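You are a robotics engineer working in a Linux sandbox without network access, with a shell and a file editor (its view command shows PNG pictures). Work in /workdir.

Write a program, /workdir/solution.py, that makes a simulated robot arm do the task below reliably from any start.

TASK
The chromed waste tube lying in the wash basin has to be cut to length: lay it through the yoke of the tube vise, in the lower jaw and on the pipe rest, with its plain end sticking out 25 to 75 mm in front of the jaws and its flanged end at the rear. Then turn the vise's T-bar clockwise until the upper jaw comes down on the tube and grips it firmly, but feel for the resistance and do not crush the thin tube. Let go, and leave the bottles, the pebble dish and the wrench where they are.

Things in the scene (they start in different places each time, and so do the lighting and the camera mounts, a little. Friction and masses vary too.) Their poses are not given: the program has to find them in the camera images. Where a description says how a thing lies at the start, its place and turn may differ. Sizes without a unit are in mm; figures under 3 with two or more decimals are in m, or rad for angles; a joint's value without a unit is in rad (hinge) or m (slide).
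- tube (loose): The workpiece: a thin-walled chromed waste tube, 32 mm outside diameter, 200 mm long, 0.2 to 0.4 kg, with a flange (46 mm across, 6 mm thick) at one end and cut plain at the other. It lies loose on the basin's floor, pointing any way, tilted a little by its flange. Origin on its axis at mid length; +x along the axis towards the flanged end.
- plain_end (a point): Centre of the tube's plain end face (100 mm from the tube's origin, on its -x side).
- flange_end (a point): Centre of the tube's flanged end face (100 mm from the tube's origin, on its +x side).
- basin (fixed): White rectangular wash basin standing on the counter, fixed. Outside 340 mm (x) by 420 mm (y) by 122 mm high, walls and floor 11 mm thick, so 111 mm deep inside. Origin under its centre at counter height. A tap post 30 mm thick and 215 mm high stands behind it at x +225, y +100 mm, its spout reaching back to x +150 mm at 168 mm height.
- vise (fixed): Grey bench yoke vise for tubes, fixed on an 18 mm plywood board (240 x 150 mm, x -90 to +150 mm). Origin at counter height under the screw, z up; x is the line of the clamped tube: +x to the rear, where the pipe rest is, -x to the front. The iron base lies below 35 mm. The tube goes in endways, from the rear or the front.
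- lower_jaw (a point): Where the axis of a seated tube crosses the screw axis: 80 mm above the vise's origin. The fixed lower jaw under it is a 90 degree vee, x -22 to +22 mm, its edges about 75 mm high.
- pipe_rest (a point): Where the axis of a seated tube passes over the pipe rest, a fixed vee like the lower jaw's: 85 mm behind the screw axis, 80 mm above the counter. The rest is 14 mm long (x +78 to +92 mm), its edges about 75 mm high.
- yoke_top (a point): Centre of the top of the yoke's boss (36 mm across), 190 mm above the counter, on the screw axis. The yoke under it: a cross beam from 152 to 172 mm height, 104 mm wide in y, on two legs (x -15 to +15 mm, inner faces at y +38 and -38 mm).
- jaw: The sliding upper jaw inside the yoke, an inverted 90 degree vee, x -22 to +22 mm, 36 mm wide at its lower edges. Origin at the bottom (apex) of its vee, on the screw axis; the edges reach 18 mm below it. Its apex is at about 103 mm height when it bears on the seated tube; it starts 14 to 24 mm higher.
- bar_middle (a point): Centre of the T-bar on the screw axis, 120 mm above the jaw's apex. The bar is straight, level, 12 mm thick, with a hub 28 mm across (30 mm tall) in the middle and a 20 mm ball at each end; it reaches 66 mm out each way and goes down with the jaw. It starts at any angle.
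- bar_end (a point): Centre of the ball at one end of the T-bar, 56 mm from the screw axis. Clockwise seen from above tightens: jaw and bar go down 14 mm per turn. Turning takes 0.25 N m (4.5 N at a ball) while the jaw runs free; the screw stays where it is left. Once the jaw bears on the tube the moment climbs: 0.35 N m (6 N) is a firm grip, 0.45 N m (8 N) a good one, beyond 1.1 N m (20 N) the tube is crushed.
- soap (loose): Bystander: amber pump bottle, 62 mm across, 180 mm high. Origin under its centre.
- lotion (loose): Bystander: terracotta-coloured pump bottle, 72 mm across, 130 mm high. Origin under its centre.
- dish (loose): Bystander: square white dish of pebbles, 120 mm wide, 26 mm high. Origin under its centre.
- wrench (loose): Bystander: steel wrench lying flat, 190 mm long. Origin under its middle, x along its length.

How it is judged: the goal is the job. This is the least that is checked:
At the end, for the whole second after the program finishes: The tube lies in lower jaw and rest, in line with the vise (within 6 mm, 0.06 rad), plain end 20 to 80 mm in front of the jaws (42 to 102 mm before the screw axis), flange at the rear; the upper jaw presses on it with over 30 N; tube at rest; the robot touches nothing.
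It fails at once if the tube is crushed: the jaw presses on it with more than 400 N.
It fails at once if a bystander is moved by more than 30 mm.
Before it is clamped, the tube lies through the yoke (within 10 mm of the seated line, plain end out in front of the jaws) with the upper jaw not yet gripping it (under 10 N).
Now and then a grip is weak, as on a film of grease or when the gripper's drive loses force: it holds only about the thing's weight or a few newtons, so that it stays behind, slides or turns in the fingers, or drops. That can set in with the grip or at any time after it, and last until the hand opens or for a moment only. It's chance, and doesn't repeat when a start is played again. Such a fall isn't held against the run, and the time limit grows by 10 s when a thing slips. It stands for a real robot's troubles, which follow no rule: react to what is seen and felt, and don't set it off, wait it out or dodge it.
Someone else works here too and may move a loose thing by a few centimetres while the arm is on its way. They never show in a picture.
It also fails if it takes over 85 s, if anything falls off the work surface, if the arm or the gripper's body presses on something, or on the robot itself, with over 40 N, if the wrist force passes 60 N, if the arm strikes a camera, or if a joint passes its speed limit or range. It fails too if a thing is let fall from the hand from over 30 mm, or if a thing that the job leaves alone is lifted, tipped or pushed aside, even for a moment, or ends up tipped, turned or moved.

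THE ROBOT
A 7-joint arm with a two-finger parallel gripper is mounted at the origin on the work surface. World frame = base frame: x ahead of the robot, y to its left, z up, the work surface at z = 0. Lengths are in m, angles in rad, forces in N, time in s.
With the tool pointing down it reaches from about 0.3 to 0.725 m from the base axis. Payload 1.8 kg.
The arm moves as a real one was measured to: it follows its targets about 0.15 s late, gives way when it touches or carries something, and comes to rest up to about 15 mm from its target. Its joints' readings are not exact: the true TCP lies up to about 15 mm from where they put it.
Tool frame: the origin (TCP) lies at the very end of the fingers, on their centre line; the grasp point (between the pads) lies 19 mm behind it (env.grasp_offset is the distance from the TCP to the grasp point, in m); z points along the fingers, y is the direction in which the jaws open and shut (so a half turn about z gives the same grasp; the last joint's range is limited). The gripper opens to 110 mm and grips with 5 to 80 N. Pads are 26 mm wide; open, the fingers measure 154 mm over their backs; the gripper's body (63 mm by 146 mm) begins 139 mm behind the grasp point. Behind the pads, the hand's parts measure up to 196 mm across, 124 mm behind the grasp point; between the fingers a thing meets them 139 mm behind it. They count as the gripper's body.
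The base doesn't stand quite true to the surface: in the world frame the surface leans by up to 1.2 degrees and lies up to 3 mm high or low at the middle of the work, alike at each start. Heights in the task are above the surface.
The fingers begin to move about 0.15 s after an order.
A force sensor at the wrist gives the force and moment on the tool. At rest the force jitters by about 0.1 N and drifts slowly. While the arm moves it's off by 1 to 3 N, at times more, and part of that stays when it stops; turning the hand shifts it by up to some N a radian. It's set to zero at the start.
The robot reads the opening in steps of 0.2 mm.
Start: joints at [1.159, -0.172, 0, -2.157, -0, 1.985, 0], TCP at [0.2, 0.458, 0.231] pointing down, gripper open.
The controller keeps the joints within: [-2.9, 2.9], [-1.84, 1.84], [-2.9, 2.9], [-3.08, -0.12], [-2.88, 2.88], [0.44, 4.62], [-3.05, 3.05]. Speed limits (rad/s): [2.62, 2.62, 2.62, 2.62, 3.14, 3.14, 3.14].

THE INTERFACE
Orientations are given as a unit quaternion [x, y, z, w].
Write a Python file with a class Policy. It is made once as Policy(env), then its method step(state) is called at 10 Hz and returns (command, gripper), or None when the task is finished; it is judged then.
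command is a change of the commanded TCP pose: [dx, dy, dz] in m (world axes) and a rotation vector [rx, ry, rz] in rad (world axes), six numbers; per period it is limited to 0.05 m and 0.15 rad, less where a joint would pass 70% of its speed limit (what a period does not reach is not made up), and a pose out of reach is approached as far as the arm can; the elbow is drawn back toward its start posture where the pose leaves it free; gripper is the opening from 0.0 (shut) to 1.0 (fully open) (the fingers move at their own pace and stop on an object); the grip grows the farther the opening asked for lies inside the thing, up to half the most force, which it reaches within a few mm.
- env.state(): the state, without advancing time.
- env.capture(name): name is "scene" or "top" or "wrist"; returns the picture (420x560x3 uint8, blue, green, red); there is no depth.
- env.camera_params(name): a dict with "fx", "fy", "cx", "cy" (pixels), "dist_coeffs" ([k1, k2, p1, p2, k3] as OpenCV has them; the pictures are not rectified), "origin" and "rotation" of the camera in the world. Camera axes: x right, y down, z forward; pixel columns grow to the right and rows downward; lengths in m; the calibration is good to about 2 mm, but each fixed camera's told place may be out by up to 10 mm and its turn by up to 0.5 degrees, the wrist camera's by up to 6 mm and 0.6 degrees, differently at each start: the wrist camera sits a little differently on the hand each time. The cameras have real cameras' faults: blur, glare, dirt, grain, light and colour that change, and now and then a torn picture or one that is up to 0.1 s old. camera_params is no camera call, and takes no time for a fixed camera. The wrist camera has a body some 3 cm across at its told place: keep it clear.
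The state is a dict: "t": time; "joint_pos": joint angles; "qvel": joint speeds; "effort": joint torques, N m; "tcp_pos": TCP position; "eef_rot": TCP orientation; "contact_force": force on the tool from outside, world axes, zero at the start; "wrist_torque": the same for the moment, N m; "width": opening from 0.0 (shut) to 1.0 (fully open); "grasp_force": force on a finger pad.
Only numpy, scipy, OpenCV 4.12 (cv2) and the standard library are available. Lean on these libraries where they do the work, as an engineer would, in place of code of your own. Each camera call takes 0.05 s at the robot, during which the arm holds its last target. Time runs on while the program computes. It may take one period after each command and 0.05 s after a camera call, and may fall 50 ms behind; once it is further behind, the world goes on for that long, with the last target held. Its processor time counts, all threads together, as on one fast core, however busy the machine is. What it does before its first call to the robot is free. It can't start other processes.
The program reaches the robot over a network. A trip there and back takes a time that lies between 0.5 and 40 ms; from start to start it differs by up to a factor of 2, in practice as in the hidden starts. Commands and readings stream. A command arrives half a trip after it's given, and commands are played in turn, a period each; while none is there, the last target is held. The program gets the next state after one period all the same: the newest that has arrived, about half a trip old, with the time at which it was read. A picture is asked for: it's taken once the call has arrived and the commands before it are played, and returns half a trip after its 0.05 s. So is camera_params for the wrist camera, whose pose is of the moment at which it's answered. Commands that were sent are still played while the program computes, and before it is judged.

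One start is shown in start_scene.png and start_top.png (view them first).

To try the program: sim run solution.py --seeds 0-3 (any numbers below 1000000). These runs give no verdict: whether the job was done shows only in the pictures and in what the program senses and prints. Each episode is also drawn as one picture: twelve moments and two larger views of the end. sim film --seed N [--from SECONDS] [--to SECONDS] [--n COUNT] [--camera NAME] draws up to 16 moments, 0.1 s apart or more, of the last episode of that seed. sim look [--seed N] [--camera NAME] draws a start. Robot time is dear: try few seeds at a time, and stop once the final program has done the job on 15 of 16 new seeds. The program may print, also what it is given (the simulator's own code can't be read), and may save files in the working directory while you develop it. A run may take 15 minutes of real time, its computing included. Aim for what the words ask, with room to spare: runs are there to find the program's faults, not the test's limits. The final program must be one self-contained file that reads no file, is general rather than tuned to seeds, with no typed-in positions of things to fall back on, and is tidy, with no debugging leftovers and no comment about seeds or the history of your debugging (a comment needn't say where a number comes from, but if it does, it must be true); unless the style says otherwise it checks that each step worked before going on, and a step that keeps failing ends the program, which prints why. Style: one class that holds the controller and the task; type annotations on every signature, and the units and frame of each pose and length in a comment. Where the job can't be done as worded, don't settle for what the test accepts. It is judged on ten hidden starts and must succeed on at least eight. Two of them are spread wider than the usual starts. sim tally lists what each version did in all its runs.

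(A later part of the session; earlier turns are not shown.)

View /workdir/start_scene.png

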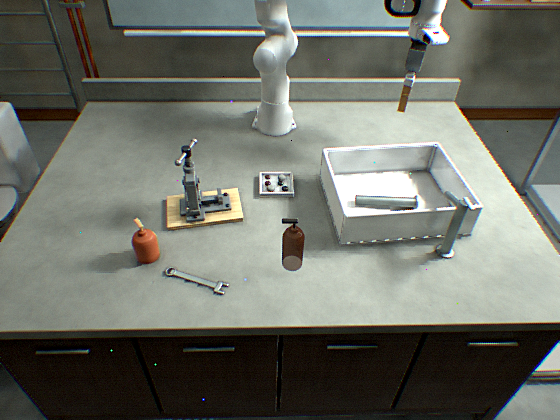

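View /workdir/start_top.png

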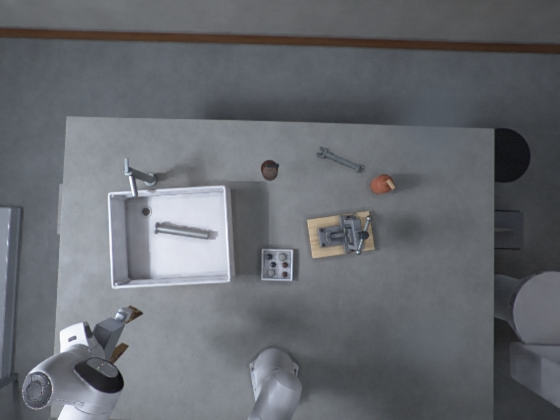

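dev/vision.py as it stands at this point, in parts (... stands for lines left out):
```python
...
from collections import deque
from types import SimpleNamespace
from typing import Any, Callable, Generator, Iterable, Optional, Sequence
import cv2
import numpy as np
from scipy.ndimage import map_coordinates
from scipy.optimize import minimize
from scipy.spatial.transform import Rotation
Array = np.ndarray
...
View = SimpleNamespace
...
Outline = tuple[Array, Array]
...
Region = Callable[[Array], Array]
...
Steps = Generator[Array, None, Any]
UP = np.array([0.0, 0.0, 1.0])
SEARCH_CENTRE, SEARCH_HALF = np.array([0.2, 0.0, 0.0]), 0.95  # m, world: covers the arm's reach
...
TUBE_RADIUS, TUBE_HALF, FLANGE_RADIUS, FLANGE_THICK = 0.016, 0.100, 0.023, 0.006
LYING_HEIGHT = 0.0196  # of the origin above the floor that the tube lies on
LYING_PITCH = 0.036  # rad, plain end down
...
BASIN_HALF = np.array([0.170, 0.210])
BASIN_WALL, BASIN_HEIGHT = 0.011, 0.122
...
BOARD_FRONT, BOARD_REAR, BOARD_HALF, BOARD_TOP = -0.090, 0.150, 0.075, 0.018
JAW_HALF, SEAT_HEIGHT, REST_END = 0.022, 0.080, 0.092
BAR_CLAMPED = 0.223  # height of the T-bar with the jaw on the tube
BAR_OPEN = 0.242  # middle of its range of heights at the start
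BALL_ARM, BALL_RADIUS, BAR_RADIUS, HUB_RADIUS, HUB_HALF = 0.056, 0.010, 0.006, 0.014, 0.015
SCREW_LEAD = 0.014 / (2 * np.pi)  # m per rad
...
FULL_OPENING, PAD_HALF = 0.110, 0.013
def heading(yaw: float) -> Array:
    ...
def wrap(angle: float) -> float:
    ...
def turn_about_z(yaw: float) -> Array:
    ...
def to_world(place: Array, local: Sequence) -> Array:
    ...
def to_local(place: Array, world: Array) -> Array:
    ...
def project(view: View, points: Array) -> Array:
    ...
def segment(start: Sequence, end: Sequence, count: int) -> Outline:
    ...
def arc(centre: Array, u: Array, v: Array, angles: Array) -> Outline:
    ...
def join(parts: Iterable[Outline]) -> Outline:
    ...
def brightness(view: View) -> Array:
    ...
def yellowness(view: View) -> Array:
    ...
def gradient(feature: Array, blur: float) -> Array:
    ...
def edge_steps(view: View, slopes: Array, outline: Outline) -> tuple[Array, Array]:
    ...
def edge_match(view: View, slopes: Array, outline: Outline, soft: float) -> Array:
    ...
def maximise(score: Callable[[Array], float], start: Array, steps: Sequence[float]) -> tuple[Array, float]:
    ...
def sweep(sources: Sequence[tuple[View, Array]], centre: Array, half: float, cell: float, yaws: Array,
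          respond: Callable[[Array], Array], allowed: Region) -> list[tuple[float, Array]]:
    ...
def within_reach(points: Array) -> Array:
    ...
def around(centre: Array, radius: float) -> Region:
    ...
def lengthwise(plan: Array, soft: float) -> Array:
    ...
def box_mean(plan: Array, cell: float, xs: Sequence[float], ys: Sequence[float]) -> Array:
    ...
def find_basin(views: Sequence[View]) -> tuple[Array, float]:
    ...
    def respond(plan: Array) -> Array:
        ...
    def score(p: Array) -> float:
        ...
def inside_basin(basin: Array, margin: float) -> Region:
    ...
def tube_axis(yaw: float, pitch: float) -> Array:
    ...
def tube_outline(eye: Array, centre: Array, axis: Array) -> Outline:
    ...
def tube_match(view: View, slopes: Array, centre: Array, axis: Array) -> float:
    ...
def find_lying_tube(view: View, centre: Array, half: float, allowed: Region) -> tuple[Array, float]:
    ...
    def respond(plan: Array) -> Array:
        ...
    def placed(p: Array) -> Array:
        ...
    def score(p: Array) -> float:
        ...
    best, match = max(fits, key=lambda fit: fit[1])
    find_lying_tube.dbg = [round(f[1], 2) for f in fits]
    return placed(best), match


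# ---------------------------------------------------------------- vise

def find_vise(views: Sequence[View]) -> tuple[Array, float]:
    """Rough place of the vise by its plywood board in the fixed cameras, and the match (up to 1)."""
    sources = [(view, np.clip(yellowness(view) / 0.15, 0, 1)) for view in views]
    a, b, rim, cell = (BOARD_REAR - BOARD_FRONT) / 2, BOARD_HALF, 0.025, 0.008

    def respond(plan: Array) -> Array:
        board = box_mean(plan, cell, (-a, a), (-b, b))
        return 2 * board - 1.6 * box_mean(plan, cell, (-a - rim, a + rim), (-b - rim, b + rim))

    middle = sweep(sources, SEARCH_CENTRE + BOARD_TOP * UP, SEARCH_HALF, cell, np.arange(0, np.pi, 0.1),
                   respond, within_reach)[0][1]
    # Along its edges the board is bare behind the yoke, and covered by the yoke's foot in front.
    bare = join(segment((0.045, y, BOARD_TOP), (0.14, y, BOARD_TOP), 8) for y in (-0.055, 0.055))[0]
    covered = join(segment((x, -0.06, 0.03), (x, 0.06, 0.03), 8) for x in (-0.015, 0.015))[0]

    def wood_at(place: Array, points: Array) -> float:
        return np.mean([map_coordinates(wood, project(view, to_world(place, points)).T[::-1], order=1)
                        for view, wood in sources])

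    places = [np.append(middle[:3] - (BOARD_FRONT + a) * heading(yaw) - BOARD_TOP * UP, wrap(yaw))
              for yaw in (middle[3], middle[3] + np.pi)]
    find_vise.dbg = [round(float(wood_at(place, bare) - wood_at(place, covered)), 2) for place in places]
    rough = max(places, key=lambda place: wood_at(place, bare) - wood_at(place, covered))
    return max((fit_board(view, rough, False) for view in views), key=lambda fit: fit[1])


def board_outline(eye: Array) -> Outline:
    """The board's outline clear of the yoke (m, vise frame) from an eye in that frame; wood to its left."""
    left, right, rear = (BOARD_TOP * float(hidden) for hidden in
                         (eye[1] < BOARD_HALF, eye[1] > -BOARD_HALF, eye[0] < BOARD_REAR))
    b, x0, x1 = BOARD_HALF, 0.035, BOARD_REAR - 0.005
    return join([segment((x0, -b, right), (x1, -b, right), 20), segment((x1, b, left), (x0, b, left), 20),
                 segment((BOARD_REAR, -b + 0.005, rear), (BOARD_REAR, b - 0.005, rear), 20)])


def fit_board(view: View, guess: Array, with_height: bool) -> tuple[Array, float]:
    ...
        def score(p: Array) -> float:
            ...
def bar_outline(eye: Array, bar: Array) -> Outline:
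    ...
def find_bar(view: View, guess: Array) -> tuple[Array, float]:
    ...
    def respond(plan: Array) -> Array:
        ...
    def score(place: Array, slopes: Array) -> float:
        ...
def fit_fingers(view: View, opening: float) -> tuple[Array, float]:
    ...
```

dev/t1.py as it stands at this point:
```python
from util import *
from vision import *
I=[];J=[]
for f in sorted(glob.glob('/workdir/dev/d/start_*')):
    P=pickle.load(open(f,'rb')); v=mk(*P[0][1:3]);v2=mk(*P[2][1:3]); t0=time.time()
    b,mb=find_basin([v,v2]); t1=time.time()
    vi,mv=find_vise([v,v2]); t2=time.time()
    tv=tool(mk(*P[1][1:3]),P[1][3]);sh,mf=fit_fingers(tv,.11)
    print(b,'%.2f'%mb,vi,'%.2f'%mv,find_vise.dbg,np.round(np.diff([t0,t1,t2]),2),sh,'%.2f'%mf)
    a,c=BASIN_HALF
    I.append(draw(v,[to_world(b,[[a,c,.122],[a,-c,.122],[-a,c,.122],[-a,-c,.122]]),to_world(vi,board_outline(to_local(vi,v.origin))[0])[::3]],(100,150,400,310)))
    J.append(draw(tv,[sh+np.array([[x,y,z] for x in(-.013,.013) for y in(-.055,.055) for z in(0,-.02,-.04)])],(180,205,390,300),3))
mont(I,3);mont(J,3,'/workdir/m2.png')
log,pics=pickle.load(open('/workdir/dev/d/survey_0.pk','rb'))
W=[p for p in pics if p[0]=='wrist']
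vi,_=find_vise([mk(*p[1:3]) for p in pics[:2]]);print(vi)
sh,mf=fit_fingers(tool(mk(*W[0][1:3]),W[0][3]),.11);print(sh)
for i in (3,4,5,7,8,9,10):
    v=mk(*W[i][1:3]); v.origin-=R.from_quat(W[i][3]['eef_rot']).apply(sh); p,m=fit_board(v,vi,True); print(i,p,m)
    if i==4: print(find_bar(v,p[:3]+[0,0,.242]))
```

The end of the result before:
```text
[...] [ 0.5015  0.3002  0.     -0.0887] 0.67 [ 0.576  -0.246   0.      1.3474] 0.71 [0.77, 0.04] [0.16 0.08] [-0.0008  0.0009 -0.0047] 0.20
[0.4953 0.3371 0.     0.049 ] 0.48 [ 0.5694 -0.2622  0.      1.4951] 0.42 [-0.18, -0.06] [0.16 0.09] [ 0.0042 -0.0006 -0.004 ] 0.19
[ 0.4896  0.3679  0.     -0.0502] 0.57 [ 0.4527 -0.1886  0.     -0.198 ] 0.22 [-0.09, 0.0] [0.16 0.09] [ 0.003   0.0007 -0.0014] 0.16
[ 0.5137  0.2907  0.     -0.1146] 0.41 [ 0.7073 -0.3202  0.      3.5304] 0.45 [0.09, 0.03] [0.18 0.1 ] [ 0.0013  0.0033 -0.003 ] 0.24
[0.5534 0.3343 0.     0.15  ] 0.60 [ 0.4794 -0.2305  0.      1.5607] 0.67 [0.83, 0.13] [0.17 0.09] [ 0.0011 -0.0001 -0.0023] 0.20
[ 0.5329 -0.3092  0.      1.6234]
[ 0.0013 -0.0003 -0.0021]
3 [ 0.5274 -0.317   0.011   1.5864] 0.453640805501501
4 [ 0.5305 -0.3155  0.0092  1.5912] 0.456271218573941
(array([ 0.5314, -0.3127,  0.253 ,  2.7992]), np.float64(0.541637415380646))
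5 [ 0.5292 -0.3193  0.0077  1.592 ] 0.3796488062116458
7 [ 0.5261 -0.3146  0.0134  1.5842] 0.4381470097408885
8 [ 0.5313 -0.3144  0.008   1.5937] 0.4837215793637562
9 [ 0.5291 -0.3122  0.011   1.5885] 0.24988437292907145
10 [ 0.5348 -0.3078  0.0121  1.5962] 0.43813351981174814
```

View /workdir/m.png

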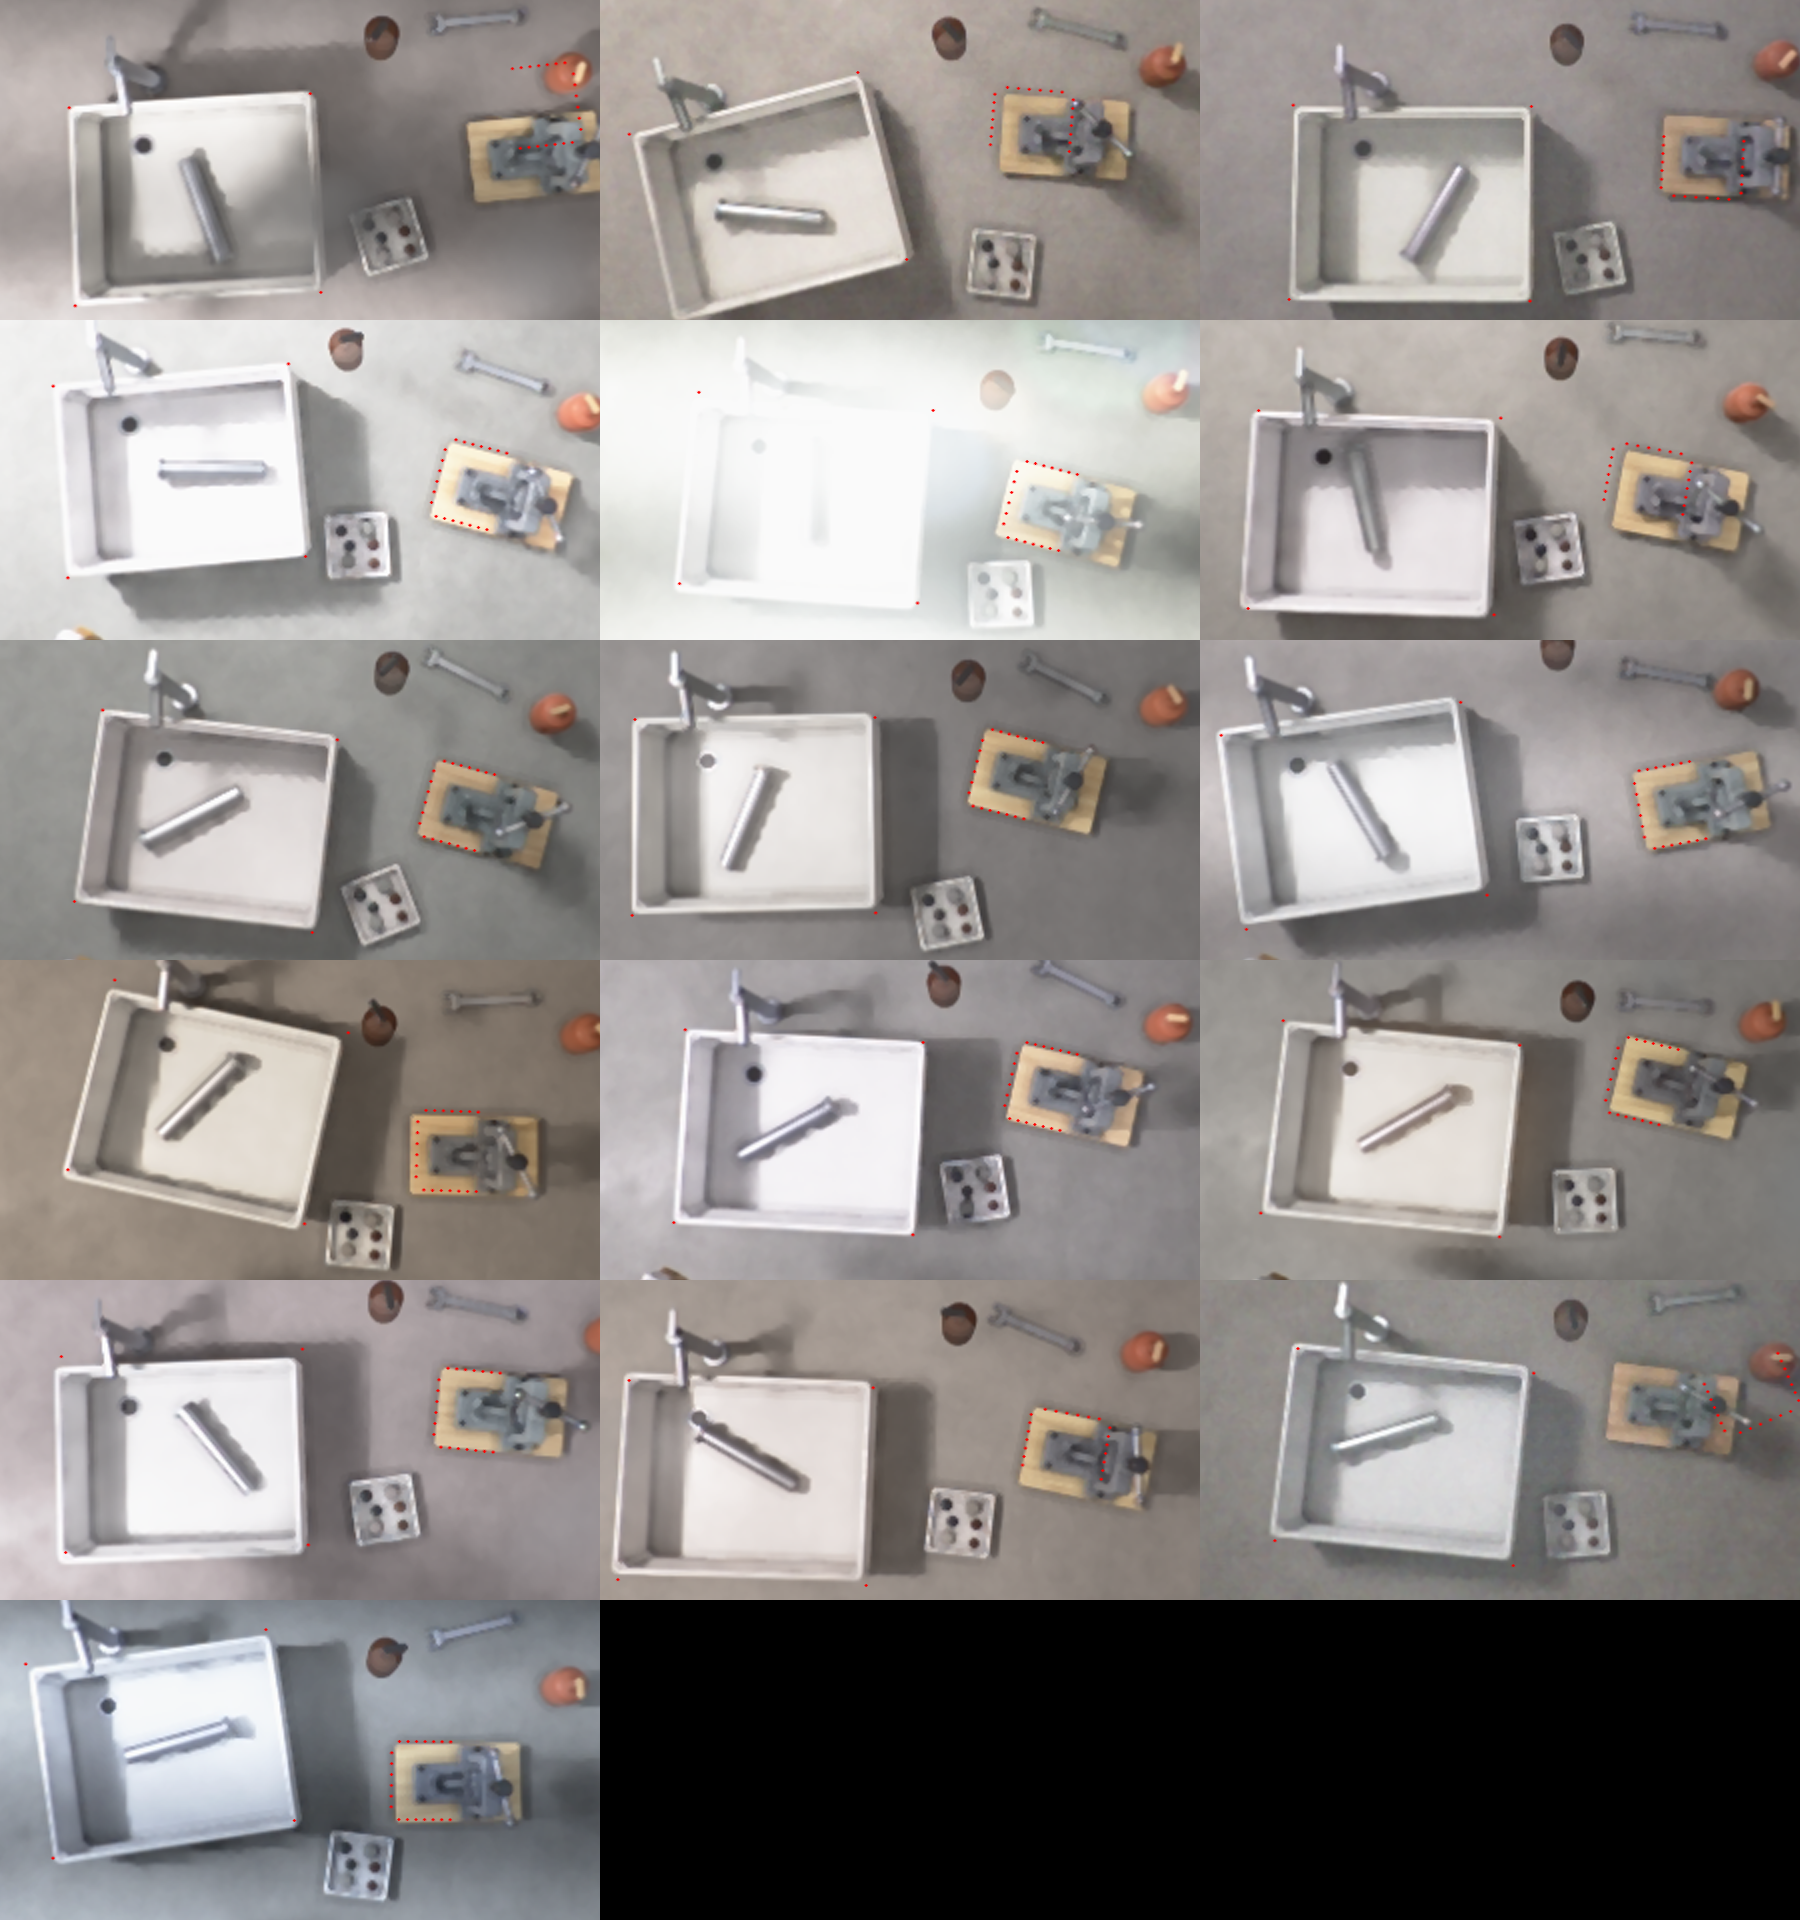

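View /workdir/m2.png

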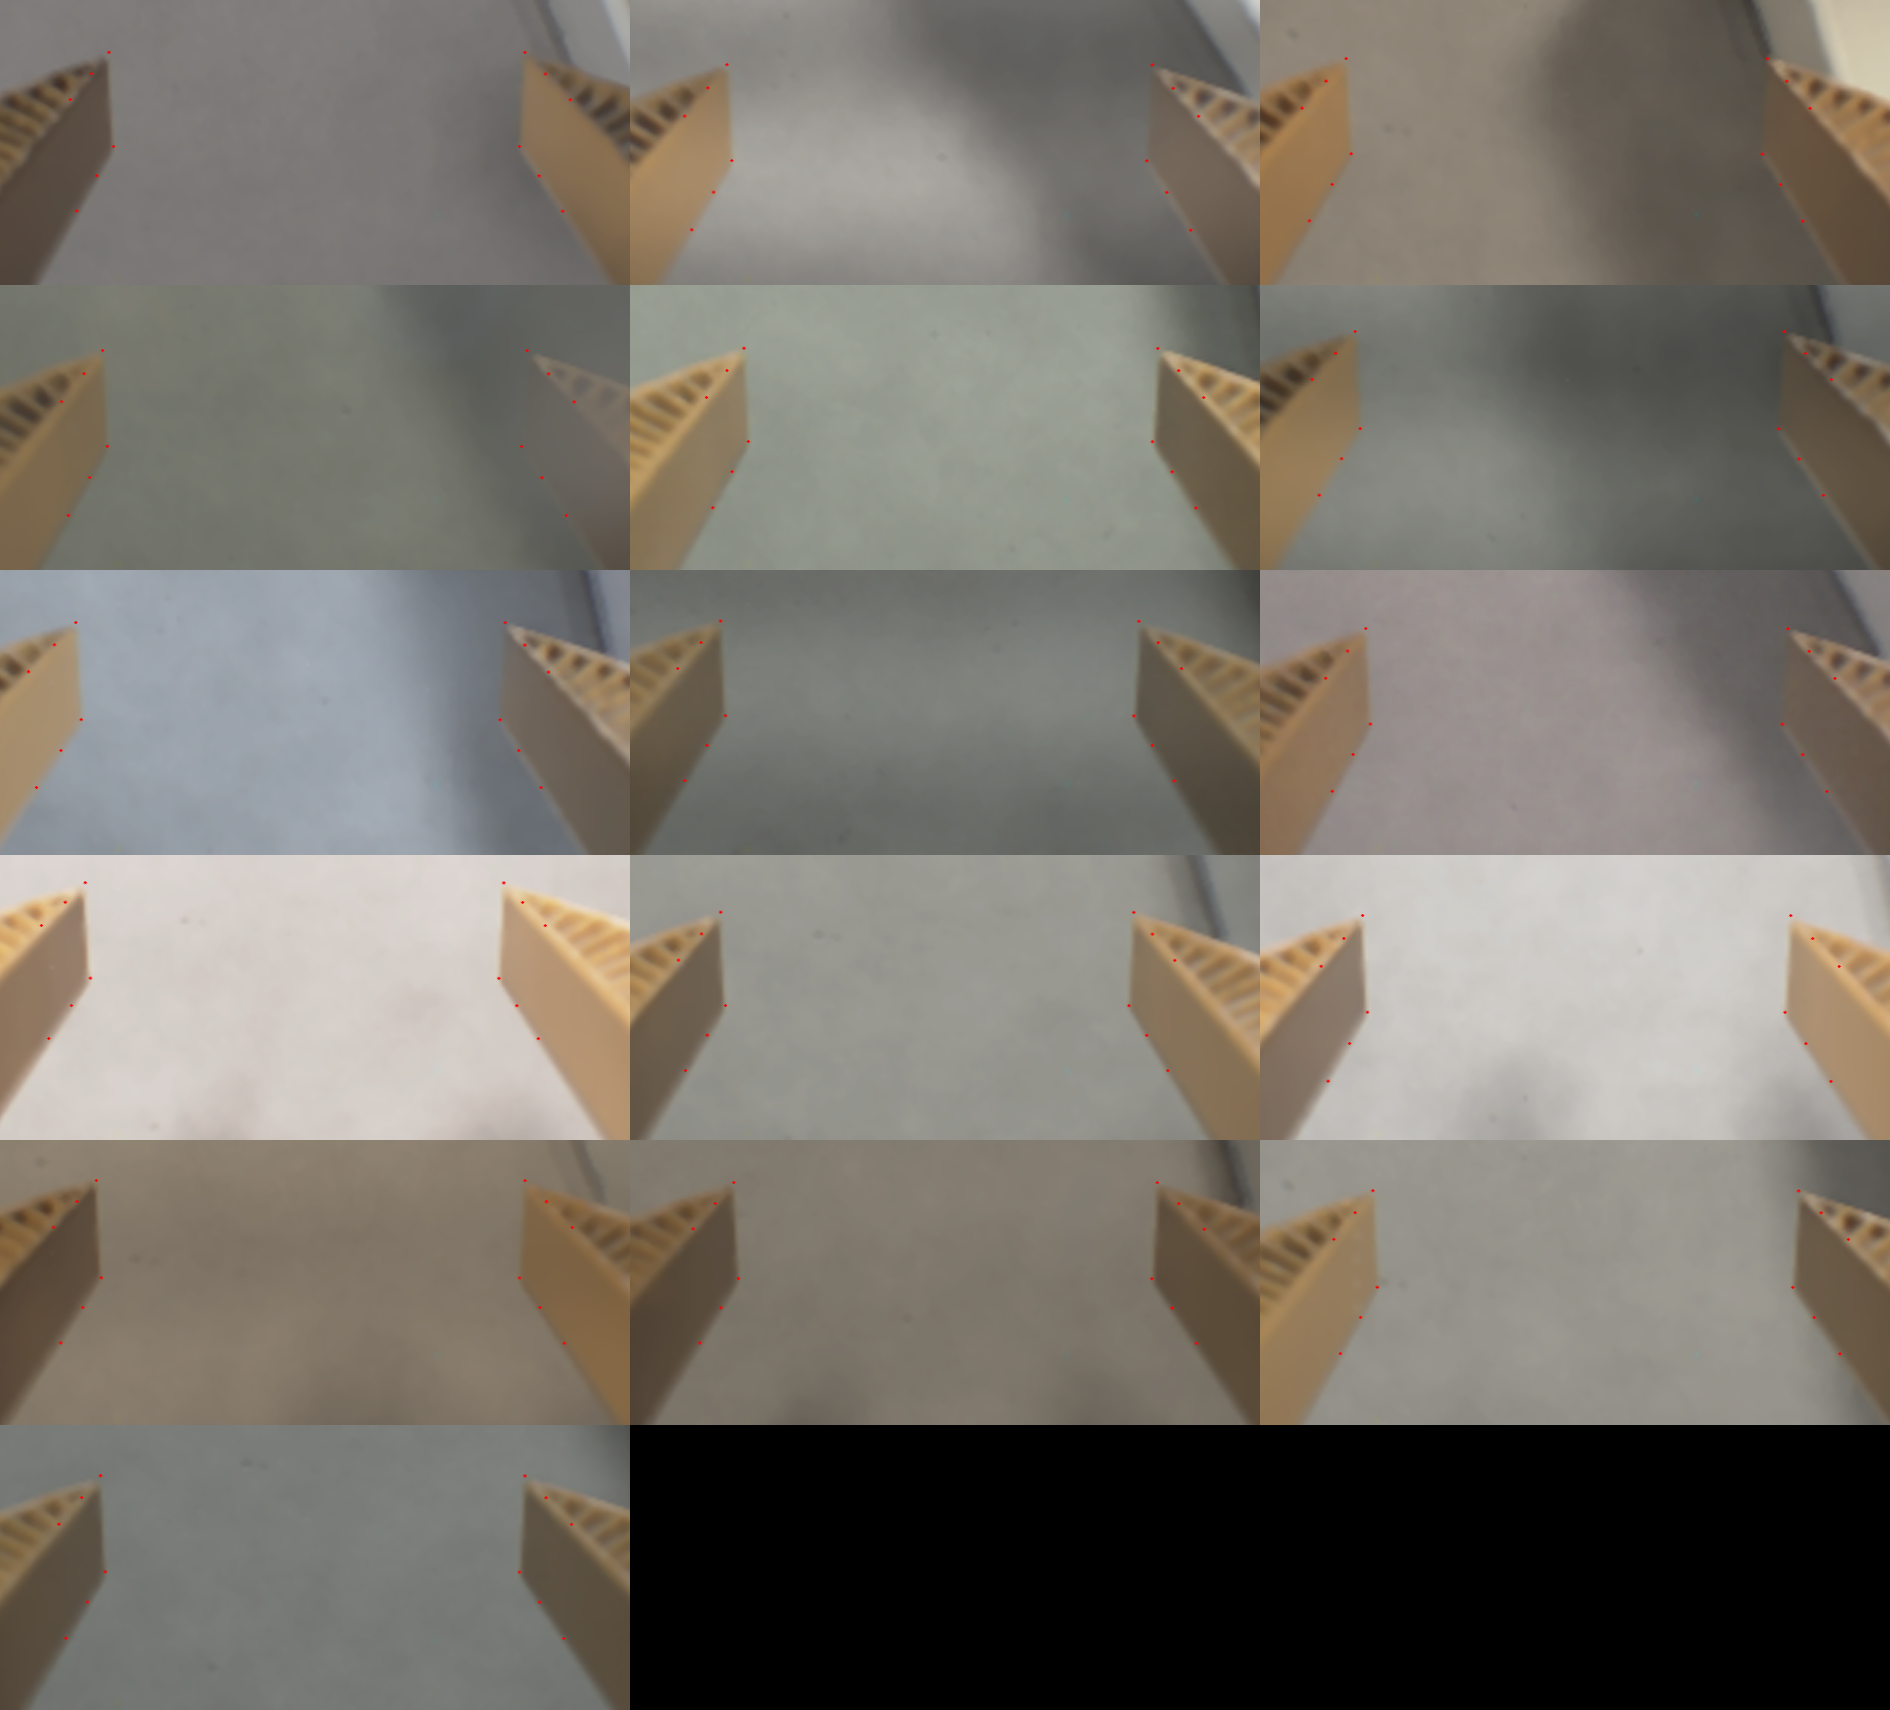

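```bash
cd /workdir; python3 - <<'E'
s=open('dev/vision.py').read()
a=s.index('def find_vise('); b=s.index('def board_outline(')
s=s[:a]+'''def find_vise(views: Sequence[View]) -> tuple[Array, float]:
    """Rough place of the vise by the bare wood of its board in the fixed cameras, and the match."""
    sources = [(view, np.clip(cv2.morphologyEx(cv2.blur(yellowness(view), (3, 3)), cv2.MORPH_TOPHAT,
                                               np.ones((61, 61), np.uint8)) / 0.3, 0, 1)) for view in views]
    cell, b = 0.009, BOARD_HALF

    def respond(plan: Array) -> Array:
        bare = [box_mean(plan, cell, (0.035, BOARD_REAR), ys) for ys in ((-b, -0.045), (0.045, b))]
        bare.append(box_mean(plan, cell, (0.125, BOARD_REAR), (-b, b)))
        front = box_mean(plan, cell, (BOARD_FRONT, -0.05), (-b, b))
        iron = box_mean(plan, cell, (-0.02, 0.115), (-0.025, 0.025))
        iron += box_mean(plan, cell, (-0.02, 0.02), (-0.06, 0.06))
        outside = sum(box_mean(plan, cell, (0.0, BOARD_REAR), (y - 0.01, y + 0.01)) for y in (-b - 0.02, b + 0.02))
        outside += box_mean(plan, cell, (BOARD_REAR + 0.01, BOARD_REAR + 0.03), (-b, b))
        return 0.5 * (np.mean(bare, axis=0) + np.min(bare, axis=0)) + 0.3 * (front - iron - outside)

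    match, rough = sweep(sources, SEARCH_CENTRE + BOARD_TOP * UP, SEARCH_HALF, cell,
                         np.arange(-np.pi, np.pi, 0.1), respond, within_reach)[0]
    rough[2] = 0.0
    return max((fit_board(view, rough, False) for view in views), key=lambda fit: fit[1])[0], match


'''+s[b:]
open('dev/vision.py','w').write(s)
E
sed -i 's/find_vise.dbg,//' dev/t1.py; python3 dev/t1.py | cut -c1-120
cat > dev/policy.py <<'E'


def fit_held_tube(view: View, guess: Array, reach: float) -> tuple[Array, float]:
    """Hold of the tube refined in a view given in the tool frame, within `reach` m of a guess, and the match."""
    slopes = gradient(brightness(view), 0.9)

    def score(p: Array) -> float:
        centre, axis = held_tube(np.array([p[0], guess[1], p[1]]))
        match = edge_match(view, slopes, tube_outline(view.origin, centre + (0.0, p[2], 0.0), axis), 0.03)
        sides = np.r_[match[:12], match[20:32]].mean()  # ahead of the fingers
        return 0.5 * sides + 0.35 * match[40:48].mean() + 0.15 * match[48:].mean()

    starts = [np.array([guess[0] + slide, guess[2] + turn, 0.0])
              for slide in np.arange(-reach, reach + 1e-6, 0.003) for turn in (0.0, 0.06, 0.12)]
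    starts.sort(key=score, reverse=True)
    best, match = max((maximise(score, start, [0.002, 0.03, 0.001]) for start in starts[:3]), key=lambda fit: fit[1])
    fit_held_tube.dbg = best
    return np.array([best[0], guess[1], best[1]]), match


def held_tube(hold: Array) -> tuple[Array, Array]:
    """Centre (m) and axis of the tube in the tool frame.

    A hold is [m from the tube's middle back to the fingers, m from the fingertips up to its axis,
    rad by which the plain end dips in the hand].
    """
    axis = np.array([-np.cos(hold[2]), 0.0, -np.sin(hold[2])])
    return np.array([0.0, 0.0, -hold[1]]) - hold[0] * axis, axis


def hand_axes(pose: Array) -> Array:
    """Tool-to-world rotation matrix of a hand pose."""
    return Rotation.from_euler("ZYX", [pose[3], -pose[4], np.pi]).as_matrix()


# ---------------------------------------------------------------- controller and task

class Policy:
    """Controller and task.

    A hand pose is [x, y, z, yaw, lean]: the TCP (m, world), the heading of the tool's x axis (rad,
    not wrapped) and the angle (rad) by which the hand leans back from the vertical, away from it.
    """

    PERIOD = 0.1  # s
    GRIP_OFFSET = 0.041  # m behind the tube's middle
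    GRIP_LEAN = 0.07  # rad; keeps the wrist camera away from the T-bar
    TIP_CLEARANCE = 0.006  # m between fingertips and floor when gripping
    OPENING = 0.066  # m, clears the flange
    CARRY_HEIGHT = 0.205  # m, TCP: the tube clears rim, spout and bottles
    RELEASE_X = 0.115  # m, vise frame: the fingers stand just behind the pipe rest
    STICK_OUT = 0.050  # m in front of the jaws
    CRANK_RADIUS = 0.042  # m from the screw axis, between hub and ball
    TIGHT = 0.60  # N m

    def __init__(self, env: Any) -> None:
        cv2.setNumThreads(1)
        self.env = env
        self.state: dict = {}
        self.task = self._run()
        self.opening = FULL_OPENING  # m, asked of the gripper
        self.pose = np.zeros(5)  # hand pose wanted now
        self.trail: deque = deque(maxlen=3)  # hand poses wanted in the last periods
        self.trim = np.zeros(6)  # m and rad, world: added to the target to make up for friction
        self.sent = (np.zeros(3), Rotation.identity())  # the arm's target: m and turn, world
        self.camera_shift = np.zeros(3)  # m, tool frame: correction of the wrist camera's told place
        self.basin = np.zeros(4)  # place
        self.vise = np.zeros(4)  # place
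        self.hold: Optional[Array] = None  # see held_tube; None while the hand is empty

    def step(self, state: dict) -> Optional[tuple[Array, float]]:
        """One period: the change of the commanded pose and the opening, or None at the end."""
        self.state = state
        command = next(self.task, None)
        return None if command is None else (command, self.opening / FULL_OPENING)

    def dbg(self, *a) -> None:
        pass

    # ------------------------------------------------------------ sensing

    @property
    def tcp(self) -> Array:
        """Measured TCP position (m, world)."""
        return np.asarray(self.state["tcp_pos"])

    @property
    def force(self) -> Array:
        """Force on the tool (N, world)."""
        return np.asarray(self.state["contact_force"])

    @property
    def axes(self) -> Array:
        """Measured tool-to-world rotation matrix."""
        return Rotation.from_quat(self.state["eef_rot"]).as_matrix()

    def _look(self, name: str) -> View:
        """A picture from a camera, with the camera's pose in the world."""
        image, told = self.env.capture(name), self.env.camera_params(name)
        K = np.array([[told["fx"], 0, told["cx"]], [0, told["fy"], told["cy"]], [0, 0, 1]])
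        view = View(image=cv2.undistort(cv2.medianBlur(image, 3), K, np.asarray(told["dist_coeffs"])), K=K,
                    origin=np.array(told["origin"]), axes=Rotation.from_quat(told["rotation"]).as_matrix())
        if name == "wrist":
            self.state = self.env.state()
            view.origin += self.axes @ self.camera_shift
        return view

    def _in_tool_frame(self, view: View) -> View:
        """A wrist view just taken, with the camera's pose in the tool frame."""
        return View(image=view.image, K=view.K, origin=(view.origin - self.tcp) @ self.axes,
                    axes=self.axes.T @ view.axes)

    # ------------------------------------------------------------ motion

    def _command(self, pose: Array, learn: bool = True) -> Steps:
        """Aim at a hand pose for one period, trimming the target by what the arm falls short."""
        if learn:
            due = 0.7 * self.trail[0] + 0.3 * self.trail[1]  # the arm follows 1.7 periods late
            error = np.r_[due[:3] - self.tcp, Rotation.from_matrix(hand_axes(due) @ self.axes.T).as_rotvec()]
            travel = np.abs(self.trail[2] - self.trail[0])
            gain = 0.35 / (1 + np.linalg.norm(travel[:3]) / 0.03 + travel[3] / 0.15)
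            limit = np.repeat([0.025, 0.06], 3)
            self.trim = np.clip(self.trim + gain * error, -limit, limit)
        self.pose = pose
        self.trail.append(pose)
        position = pose[:3] + self.trim[:3]
        turn = Rotation.from_rotvec(self.trim[3:]) * Rotation.from_matrix(hand_axes(pose))
        command = np.r_[position - self.sent[0], (turn * self.sent[1].inv()).as_rotvec()]
        command /= max(1.0, np.linalg.norm(command[:3]) / 0.049, np.linalg.norm(command[3:]) / 0.149)
        self.sent = (self.sent[0] + command[:3], Rotation.from_rotvec(command[3:]) * self.sent[1])
        yield command

    def _wait(self, seconds: float, learn: bool = True) -> Steps:
        """Hold the hand pose."""
        for _ in range(round(seconds / self.PERIOD)):
            yield from self._command(self.pose, learn)

    def _settle(self, tolerance: float, patience: float = 1.2) -> Steps:
        """Hold until the TCP is still and within a tolerance (m) of its pose, for `patience` s at most."""
        for _ in range(round(patience / self.PERIOD)):
            before = self.tcp
            yield from self._command(self.pose)
            if np.linalg.norm(self.tcp - self.pose[:3]) < tolerance and np.linalg.norm(self.tcp - before) < 0.001:
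                return

    def _move(self, *poses: Array, speed: float = 0.28, stop: Optional[Callable[[], bool]] = None) -> Steps:
        """Move smoothly through hand poses at a speed in m/s; returns whether `stop` cut it short."""
        knots = np.array([self.pose, *poses])
        legs = np.diff(knots, axis=0)
        seconds = np.maximum(np.linalg.norm(legs[:, :3], axis=1) / speed, np.abs(legs[:, 3:]).max(axis=1) / 1.35)
        times = np.r_[0.0, np.cumsum(seconds + 1e-6)]
        ramp = np.hanning(7 if speed > 0.1 else 4)[1:-1]
        ticks = np.arange(2 - len(ramp), np.ceil(times[-1] / self.PERIOD) + len(ramp)) * self.PERIOD
        path = np.column_stack([np.convolve(np.interp(ticks, times, column), ramp / ramp.sum(), "valid")
                                for column in knots.T])
        for pose in path:
            yield from self._command(pose)
            if stop is not None and stop():
                return True
        return False

    def _feel(self, pose: Array, speed: float, limit: float) -> Steps:
        """Move straight to a hand pose, but stop at a resistance of `limit` N; returns whether it did."""
        direction = pose[:3] - self.pose[:3]
        direction /= np.linalg.norm(direction)
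        rest, trim = self.force, self.trim.copy()
        touched = yield from self._move(pose, speed=speed, stop=lambda: (rest - self.force) @ direction > limit)
        if touched:
            self._stay(direction)
        return touched

    def _stay(self, direction: Array) -> None:
        """Give up the rest of a move along a direction (world): aim at where the TCP is."""
        pose = self.pose.copy()
        pose[:3] += direction * ((self.tcp - pose[:3]) @ direction)
        self.pose = pose
        self.trail.extend([pose] * 3)

    def _shifted(self, shift: Array) -> Array:
        """The present hand pose, moved by a shift (m, world)."""
        return self.pose + np.r_[shift, 0.0, 0.0]

    def _set_opening(self, opening: float) -> Steps:
        """Ask for an opening (m) and wait until the fingers have stopped."""
        self.opening = opening
        yield from self._wait(0.3, learn=False)
        for _ in range(20):
            before = self.state["width"]
            yield from self._wait(0.1, learn=False)
            if abs(self.state["width"] - before) * FULL_OPENING < 0.0005:
                return

    @staticmethod
    def _hand_pose(position: Array, yaw: float, lean: float = 0.0) -> Array:
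        """Hand pose at a position (m, world), with the yaw (rad) kept in the last joint's range."""
        bearing = np.arctan2(position[1], position[0])
        return np.r_[position, bearing + np.clip(wrap(yaw - bearing), -2.96, 2.96), lean]

    def _at_vise(self, x: float, y: float, z: float) -> Array:
        """Hand pose that holds the tube level and in line with the vise, its middle at (x, y, z) m, vise frame."""
        pose = self._hand_pose(to_world(self.vise, [x, y, z]), self.vise[3] + np.pi, self.hold[2])
        pose[:3] -= hand_axes(pose) @ held_tube(self.hold)[0]
        return pose

    # ------------------------------------------------------------ task

    def _run(self) -> Steps:
        """The whole job."""
        self.pose = np.r_[self.tcp, np.arctan2(self.axes[1, 0], self.axes[0, 0]), 0.0]
        self.trail.extend([self.pose] * 3)
        self.sent = (self.tcp, Rotation.from_matrix(self.axes))
        yield from self._survey()
        tube = yield from self._locate_tube()
        yield from self._pick(tube)
        yield from self._carry()
        yield from self._insert()
        yield from self._push()
        yield from self._clamp()

    def _survey(self) -> Steps:
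        views = [self._look("top"), self._look("scene")]
        self.basin, m1 = find_basin(views)
        self.vise, m2 = find_vise(views)
        shift, m3 = fit_fingers(self._in_tool_frame(self._look("wrist")), self.state["width"] * FULL_OPENING)
        self.camera_shift = -shift
        self.dbg('survey', self.basin, m1, self.vise, m2, shift, m3)
        yield from self._wait(0.1)

    def _locate_tube(self) -> Steps:
        yaw = np.arctan2(self.basin[1], self.basin[0])
        yield from self._move(self._hand_pose(self.basin[:3] + 0.25 * UP - 0.10 * heading(yaw), yaw))
        yield from self._settle(0.02)
        tube, match = find_lying_tube(self._look("wrist"), self.basin[:3] + (BASIN_WALL + LYING_HEIGHT) * UP,
                                      0.18, inside_basin(self.basin, 0.01))
        self.dbg('tube', tube, match, find_lying_tube.dbg)
        return tube

    def _over_tube(self, tube: Array, height: float) -> Array:
        """Hand pose for gripping the tube at a place, with the TCP at a height (m) above the tube's axis."""
        back = self.GRIP_OFFSET - 0.014 * self.GRIP_LEAN
        return self._hand_pose(to_world(tube, [back, 0.0, height]), tube[3] + np.pi, self.GRIP_LEAN)

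    def _pick(self, tube: Array) -> Steps:
        self.opening = self.OPENING + 0.014
        yield from self._move(self._over_tube(tube, 0.13), self._over_tube(tube, 0.06))
        yield from self._settle(0.006)
        tube, match = find_lying_tube(self._look("wrist"), tube[:3], 0.05, around(tube, 0.06))
        self.dbg('tube2', tube, match, find_lying_tube.dbg)
        self.opening = self.OPENING
        yield from self._move(self._over_tube(tube, 0.035), self._over_tube(tube, 0.0), speed=0.09)
        touched = yield from self._feel(self._over_tube(tube, -0.045), 0.03, 4.0)
        self.dbg('floor', touched, self.tcp - tube[:3], self.force)
        floor = self.tcp[2]
        yield from self._move(self._shifted(self.TIP_CLEARANCE * UP), speed=0.05)
        yield from self._settle(0.002, 0.8)
        yield from self._set_opening(0.0)
        hold = np.array([self.GRIP_OFFSET, floor + LYING_HEIGHT + 0.002 - self.tcp[2], self.GRIP_LEAN + LYING_PITCH])
        self.hold, match = fit_held_tube(self._in_tool_frame(self._look("wrist")), hold, 0.03)
        self.dbg('held', hold, self.hold, match, fit_held_tube.dbg, self.state['width'] * .11, self.state['grasp_force'], self.force)
        self.hold[2] = hold[2]

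    def _carry(self) -> Steps:
        lifted = self.pose.copy()
        lifted[2] = self.CARRY_HEIGHT
        yield from self._move(lifted, self._at_vise(0.205, 0.0, 0.20))
        yield from self._settle(0.01)
        view = self._look("wrist")
        self.vise, match = fit_board(view, self.vise, True)
        self.dbg('vise1', self.vise, match, fit_held_tube(self._in_tool_frame(view), self.hold, 0.03), fit_held_tube.dbg, self.force, self.state['wrist_torque'] @ self.axes)
        yield from self._move(self._at_vise(0.15, 0.0, 0.165), self._at_vise(0.145, 0.0, 0.102), speed=0.15)
        yield from self._settle(0.003)
        view = self._look("wrist")
        self.vise, match = fit_board(view, self.vise, True)
        self.dbg('vise2', self.vise, match, fit_held_tube(self._in_tool_frame(view), self.hold, 0.03), fit_held_tube.dbg)

    def _tube_in_vise(self) -> Array:
        """Middle of the held tube (m, vise frame)."""
        return to_local(self.vise, self.tcp + self.axes @ held_tube(self.hold)[0])

    def _insert(self) -> Steps:
        yield from self._move(self._at_vise(0.14, 0.0, 0.096), speed=0.05)
        yield from self._settle(0.0015)
        touched = yield from self._feel(self._at_vise(0.14, 0.0, 0.065), 0.015, 2.0)
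        seat = self._tube_in_vise()
        self.dbg('rest', touched, seat, self.force)
        yield from self._move(self._at_vise(0.135, 0.0, seat[2] + 0.008), speed=0.05)
        yield from self._settle(0.0015)
        x = self.RELEASE_X - self.hold[0]
        self.dbg('enter', self._tube_in_vise(), self.force)
        touched = yield from self._feel(self._at_vise(x, 0.0, seat[2] + 0.008), 0.04, 6.0)
        yield from self._settle(0.002, 0.6)
        self.dbg('in', touched, self._tube_in_vise(), self.force)
        touched = yield from self._feel(self._at_vise(x, 0.0, seat[2] - 0.01), 0.015, 2.5)
        self.dbg('seated', touched, self._tube_in_vise(), self.force)
        yield from self._set_opening(self.OPENING)

    def _push(self) -> Steps:
        flange = self._tube_in_vise()[0] + TUBE_HALF
        self.hold = None

        def behind(x: float, z: float = SEAT_HEIGHT - 0.012) -> Array:
            return np.r_[to_world(self.vise, [x + PAD_HALF, 0.0, z]), self.pose[3], 0.0]

        yield from self._move(behind(flange + 0.014), speed=0.12)
        yield from self._set_opening(0.0)
        end = 2 * TUBE_HALF - JAW_HALF - self.STICK_OUT
        touched = yield from self._feel(behind(end), 0.05, 10.0)
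        yield from self._settle(0.002, 0.5)
        self.dbg('pushed', touched, to_local(self.vise, self.tcp), self.force)
        yield from self._move(behind(end + 0.02), speed=0.1)
        yield from self._move(behind(end + 0.02, 0.29), behind(0.05, 0.30))

    def _clamp(self) -> Steps:
        yield from self._settle(0.01)
        view = self._look("wrist")
        bar, match = find_bar(view, self.vise[:3] + BAR_OPEN * UP)
        self.dbg('bar', to_local(self.vise, bar[:3]), bar[3], match, fit_board(view, self.vise, True))
        start = bar[3] + 1.3
        start += np.pi * np.round(wrap(self.vise[3] - start) / np.pi)

        def crank(turned: float, rise: float = 0.0) -> Array:
            z = -0.016 - SCREW_LEAD * max(turned - 0.8, 0.0) + rise
            return np.r_[bar[:3] + self.CRANK_RADIUS * heading(start - turned) + z * UP, self.pose[3:]]

        yield from self._move(crank(0.0, 0.05), speed=0.15)
        yield from self._settle(0.004)
        yield from self._feel(crank(0.0), 0.08, 8.0)
        yield from self._settle(0.004)
        rest, rest_moment = self.force, self.state["wrist_torque"][2]
        turned = 0.0
        while turned < 14:
            turned += 0.14 if turned < 5.5 else 0.06
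            yield from self._command(crank(turned))
            moment = np.cross(self.tcp - bar[:3], self.force - rest)[2] + self.state["wrist_torque"][2] - rest_moment
            d = self.tcp - bar[:3]
            self.dbg('crank %.2f lag %.2f r %.4f z %.4f M %.3f' % (turned, wrap(np.arctan2(d[1], d[0]) - start + turned), np.hypot(*d[:2]), d[2], moment), self.force - rest, self.state["wrist_torque"][2] - rest_moment, self.trim[:3])
            if moment > self.TIGHT:
                break
        for _ in range(6):
            yield from self._wait(0.1, learn=False)
            d = self.tcp - bar[:3]
            self.dbg('hold', wrap(np.arctan2(d[1], d[0]) - start + turned), np.cross(self.tcp - bar[:3], self.force - rest)[2] + self.state["wrist_torque"][2] - rest_moment)
        yield from self._move(crank(turned - 0.4), crank(turned - 0.8), speed=0.08)
        yield from self._move(crank(turned - 0.8, 0.08), np.r_[to_world(self.vise, [0.063, 0, 0.30]), self.pose[3:]], speed=0.15)
        yield from self._settle(0.01)
        bar, match = find_bar(self._look("wrist"), self.vise[:3] + BAR_CLAMPED * UP)
        self.dbg('bar', to_local(self.vise, bar[:3]), bar[3], match, self.force - rest)
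E
cat > dev/wrap.py <<'E'

import pickle,os,time
np.set_printoptions(precision=4,suppress=True,linewidth=200)
_P=Policy
class Policy(_P):
    def __init__(s,env):
        super().__init__(env); s.LOG=[]; s.V=[]; s.TXT=[]
    def dbg(s,*a):
        t=' '.join(('%.3f'%x if isinstance(x,(float,np.floating)) else str(x)) for x in (s.state['t'],)+a); s.TXT.append(t)
        if not str(a[0]).startswith(('crank','hold')): print(t)
    def _look(s,n):
        v=super()._look(n); s.V.append((n,v,dict(s.state),None if s.hold is None else s.hold.copy(),s.vise.copy(),s.basin.copy())); return v
    def step(s,st):
        try: r=super().step(st)
        except Exception:
            import traceback; traceback.print_exc(); print(traceback.format_exc()); r=None
        s.LOG.append((dict(st),s.pose.copy(),s.trim.copy(),s.opening))
        if r is None or len(s.LOG)%50==0:
            if not hasattr(s,'fn'): s.fn='/workdir/dev/d/run_%d.pk'%(time.time()*1000); print(s.fn)
            pickle.dump((s.LOG,s.V if r is None else [],s.TXT),open(s.fn,'wb'))
        return r
E
cat dev/vision.py dev/policy.py dev/wrap.py > dev/run.py; sim run dev/run.py --seeds 3
```

```text
[0.4697 0.3068 0.     0.0444] 0.53 [ 0.5309 -0.3279  0.      1.6511] 0.53 [0.19 0.36] [-0.0005  0.0011  0.0022] 0.22
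[0.4881 0.3578 0.     0.2417] 0.56 [ 0.5989 -0.1948  0.      1.4778] 0.50 [0.2  0.38] [-0.0023 -0.0009 -0.0036] 0.21
[ 0.443   0.2694  0.     -0.0281] 0.60 [ 0.5081 -0.3412  0.      1.4821] 0.52 [0.18 0.36] [-0.0013 -0.0042 -0.0011] 0.24
[0.5271 0.3445 0.     0.1152] 0.52 [ 0.4921 -0.2699  0.      1.3354] 0.42 [0.19 0.4 ] [-0.0026  0.0005 -0.0032] 0.14
[ 0.5032  0.293   0.     -0.0838] 0.42 [ 0.459  -0.2191  0.      1.3155] 0.34 [0.23 0.38] [-0.0036  0.0022  0.0026] 0.21
[ 0.4823  0.3247  0.     -0.0265] 0.57 [ 0.5062 -0.264   0.      1.3905] 0.62 [0.2  0.38] [ 0.0028 -0.0009 -0.0045] 0.25
[ 0.4864  0.2958  0.     -0.1101] 0.63 [ 0.4971 -0.2479  0.      1.3199] 0.71 [0.2  0.38] [ 0.0013 -0.0058 -0.005 ] 0.25
[0.5217 0.363  0.     0.014 ] 0.56 [ 0.5787 -0.1713  0.      1.3242] 0.49 [0.19 0.39] [ 0.0002 -0.0035  0.0009] 0.17
[0.4795 0.3637 0.     0.1642] 0.57 [ 0.5259 -0.2963  0.      1.7771] 0.58 [0.2  0.37] [-0.0012  0.001  -0.0016] 0.20
[ 0.5596  0.3013  0.     -0.1961] 0.60 [ 0.4784 -0.2238  0.      1.5599] 0.60 [0.19 0.39] [ 0.0061 -0.0048  0.0021] 0.22
[ 0.4855  0.2799  0.     -0.0288] 0.61 [ 0.5611 -0.2487  0.      1.3718] 0.56 [0.19 0.38] [-0.0021 -0.0041  0.0033] 0.21
[ 0.5015  0.3002  0.     -0.0887] 0.67 [ 0.576  -0.2459  0.      1.3471] 0.51 [0.2  0.44] [-0.0008  0.0009 -0.0047] 0.20
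[0.4953 0.3371 0.     0.049 ] 0.48 [ 0.57   -0.2639  0.      1.5009] 0.37 [0.2  0.38] [ 0.0042 -0.0006 -0.004 ] 0.19
[ 0.4896  0.3679  0.     -0.0502] 0.57 [ 0.4935 -0.2868  0.      1.3578] 0.55 [0.21 0.39] [ 0.003   0.0007 -0.0014] 0.16
[ 0.5137  0.2907  0.     -0.1146] 0.41 [ 0.593  -0.2297  0.      1.4431] 0.32 [0.2  0.39] [ 0.0013  0.0033 -0.003 ] 0.24
[0.5534 0.3343 0.     0.15  ] 0.60 [ 0.4766 -0.2321  0.      1.5238] 0.47 [0.21 0.38] [ 0.0011 -0.0001 -0.0023] 0.20
[ 0.5331 -0.3092  0.      1.6247]
[ 0.0013 -0.0003 -0.0021]
3 [ 0.5273 -0.317   0.011   1.5857] 0.4536325502943955
4 [ 0.5304 -0.3155  0.0089  1.5911] 0.45623156820447847
(array([ 0.5313, -0.3127,  0.253 ,  2.7996]), np.float64(0.5416288873961518))
5 [ 0.5293 -0.3192  0.008   1.5925] 0.3796523262589775
7 [ 0.5262 -0.3147  0.0133  1.585 ] 0.4381847967295511
8 [ 0.5312 -0.3143  0.0081  1.5933] 0.48366969058535325
9 [ 0.529  -0.3121  0.011   1.5875] 0.2500424392397027
10 [ 0.5349 -0.3078  0.012   1.5964] 0.43813558022611526
seed 3: ran (48.78 s, 1.23 s of it while the program computed)
  peaks (forces smoothed over 0.04 s; joint_speed as a share of its limit): {'wrist_N': 18.8, 'joint_speed': 0.5}
  printed:
    0.758 survey [ 0.5364  0.2908  0.     -0.0666] 0.547 [ 0.5331 -0.3092  0.      1.6247] 0.537 [ 0.0013 -0.0003 -0.0018] 0.177
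    2.817 tube [ 0.5429  0.2361  0.0373 -0.0001] 0.438 [np.float64(0.44), np.float64(0.43), np.float64(0.34), np.float64(0.36)]
    /workdir/dev/d/run_1799214305735.pk
    6.692 tube2 [ 0.548   0.2513  0.0371 -3.0995] 0.411 [np.float64(0.37), np.float64(0.38), np.float64(0.41), np.float64(0.34)]
    10.508 floor True [-0.0383 -0.0021 -0.0189] [-3.8446 -2.2791  8.4452]
    12.058 held [0.041  0.0143 0.106 ] [0.0417 0.0143 0.2595] 0.422 [ 0.0417  0.2595 -0.0014] 0.029 39.645 [ 0.0855 -0.4882  0.1139]
    15.167 vise1 [ 0.5335 -0.3101  0.0104  1.601 ] 0.408 (array([0.0397, 0.0143, 0.1119]), np.float64(0.38826952793921377)) [ 0.0397  0.1119 -0.0024] [-0.5619 -1.0661 -2.8483] [ 0.1008 -0.4529  0.0299]
    17.275 vise2 [ 0.5323 -0.3068  0.0095  1.5979] 0.400 (array([0.0406, 0.0143, 0.1271]), np.float64(0.40696515140111583)) [ 0.0406  0.1271 -0.0019]
    20.433 rest True [0.1389 0.0015 0.0769] [-2.5058 -1.3643 -1.1369]
    21.933 enter [0.1343 0.0002 0.0844] [-0.8504 -1.0238 -3.0138]
    23.533 in True [ 0.1169 -0.0008  0.0839] [-0.4079 -1.2602 -3.5723]
    23.933 seated True [ 0.1149 -0.0003  0.0838] [-0.2211  2.37   -2.8467]
    28.833 pushed False [ 0.1452 -0.0041  0.0708] [2.9381 5.7417 6.276 ]
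    31.492 bar [ 0.0215 -0.0016  0.2397] 2.167 0.232 (array([ 0.5332, -0.3114,  0.0084,  1.5853]), np.float64(0.3515341257869109))
    47.425 bar [0.0228 0.0009 0.2334] 2.227 0.210 [-0.5531 -0.2395 -0.1921]
seed 3 drawn, picture: /workdir/pics/film_18_3.png
1 run
```

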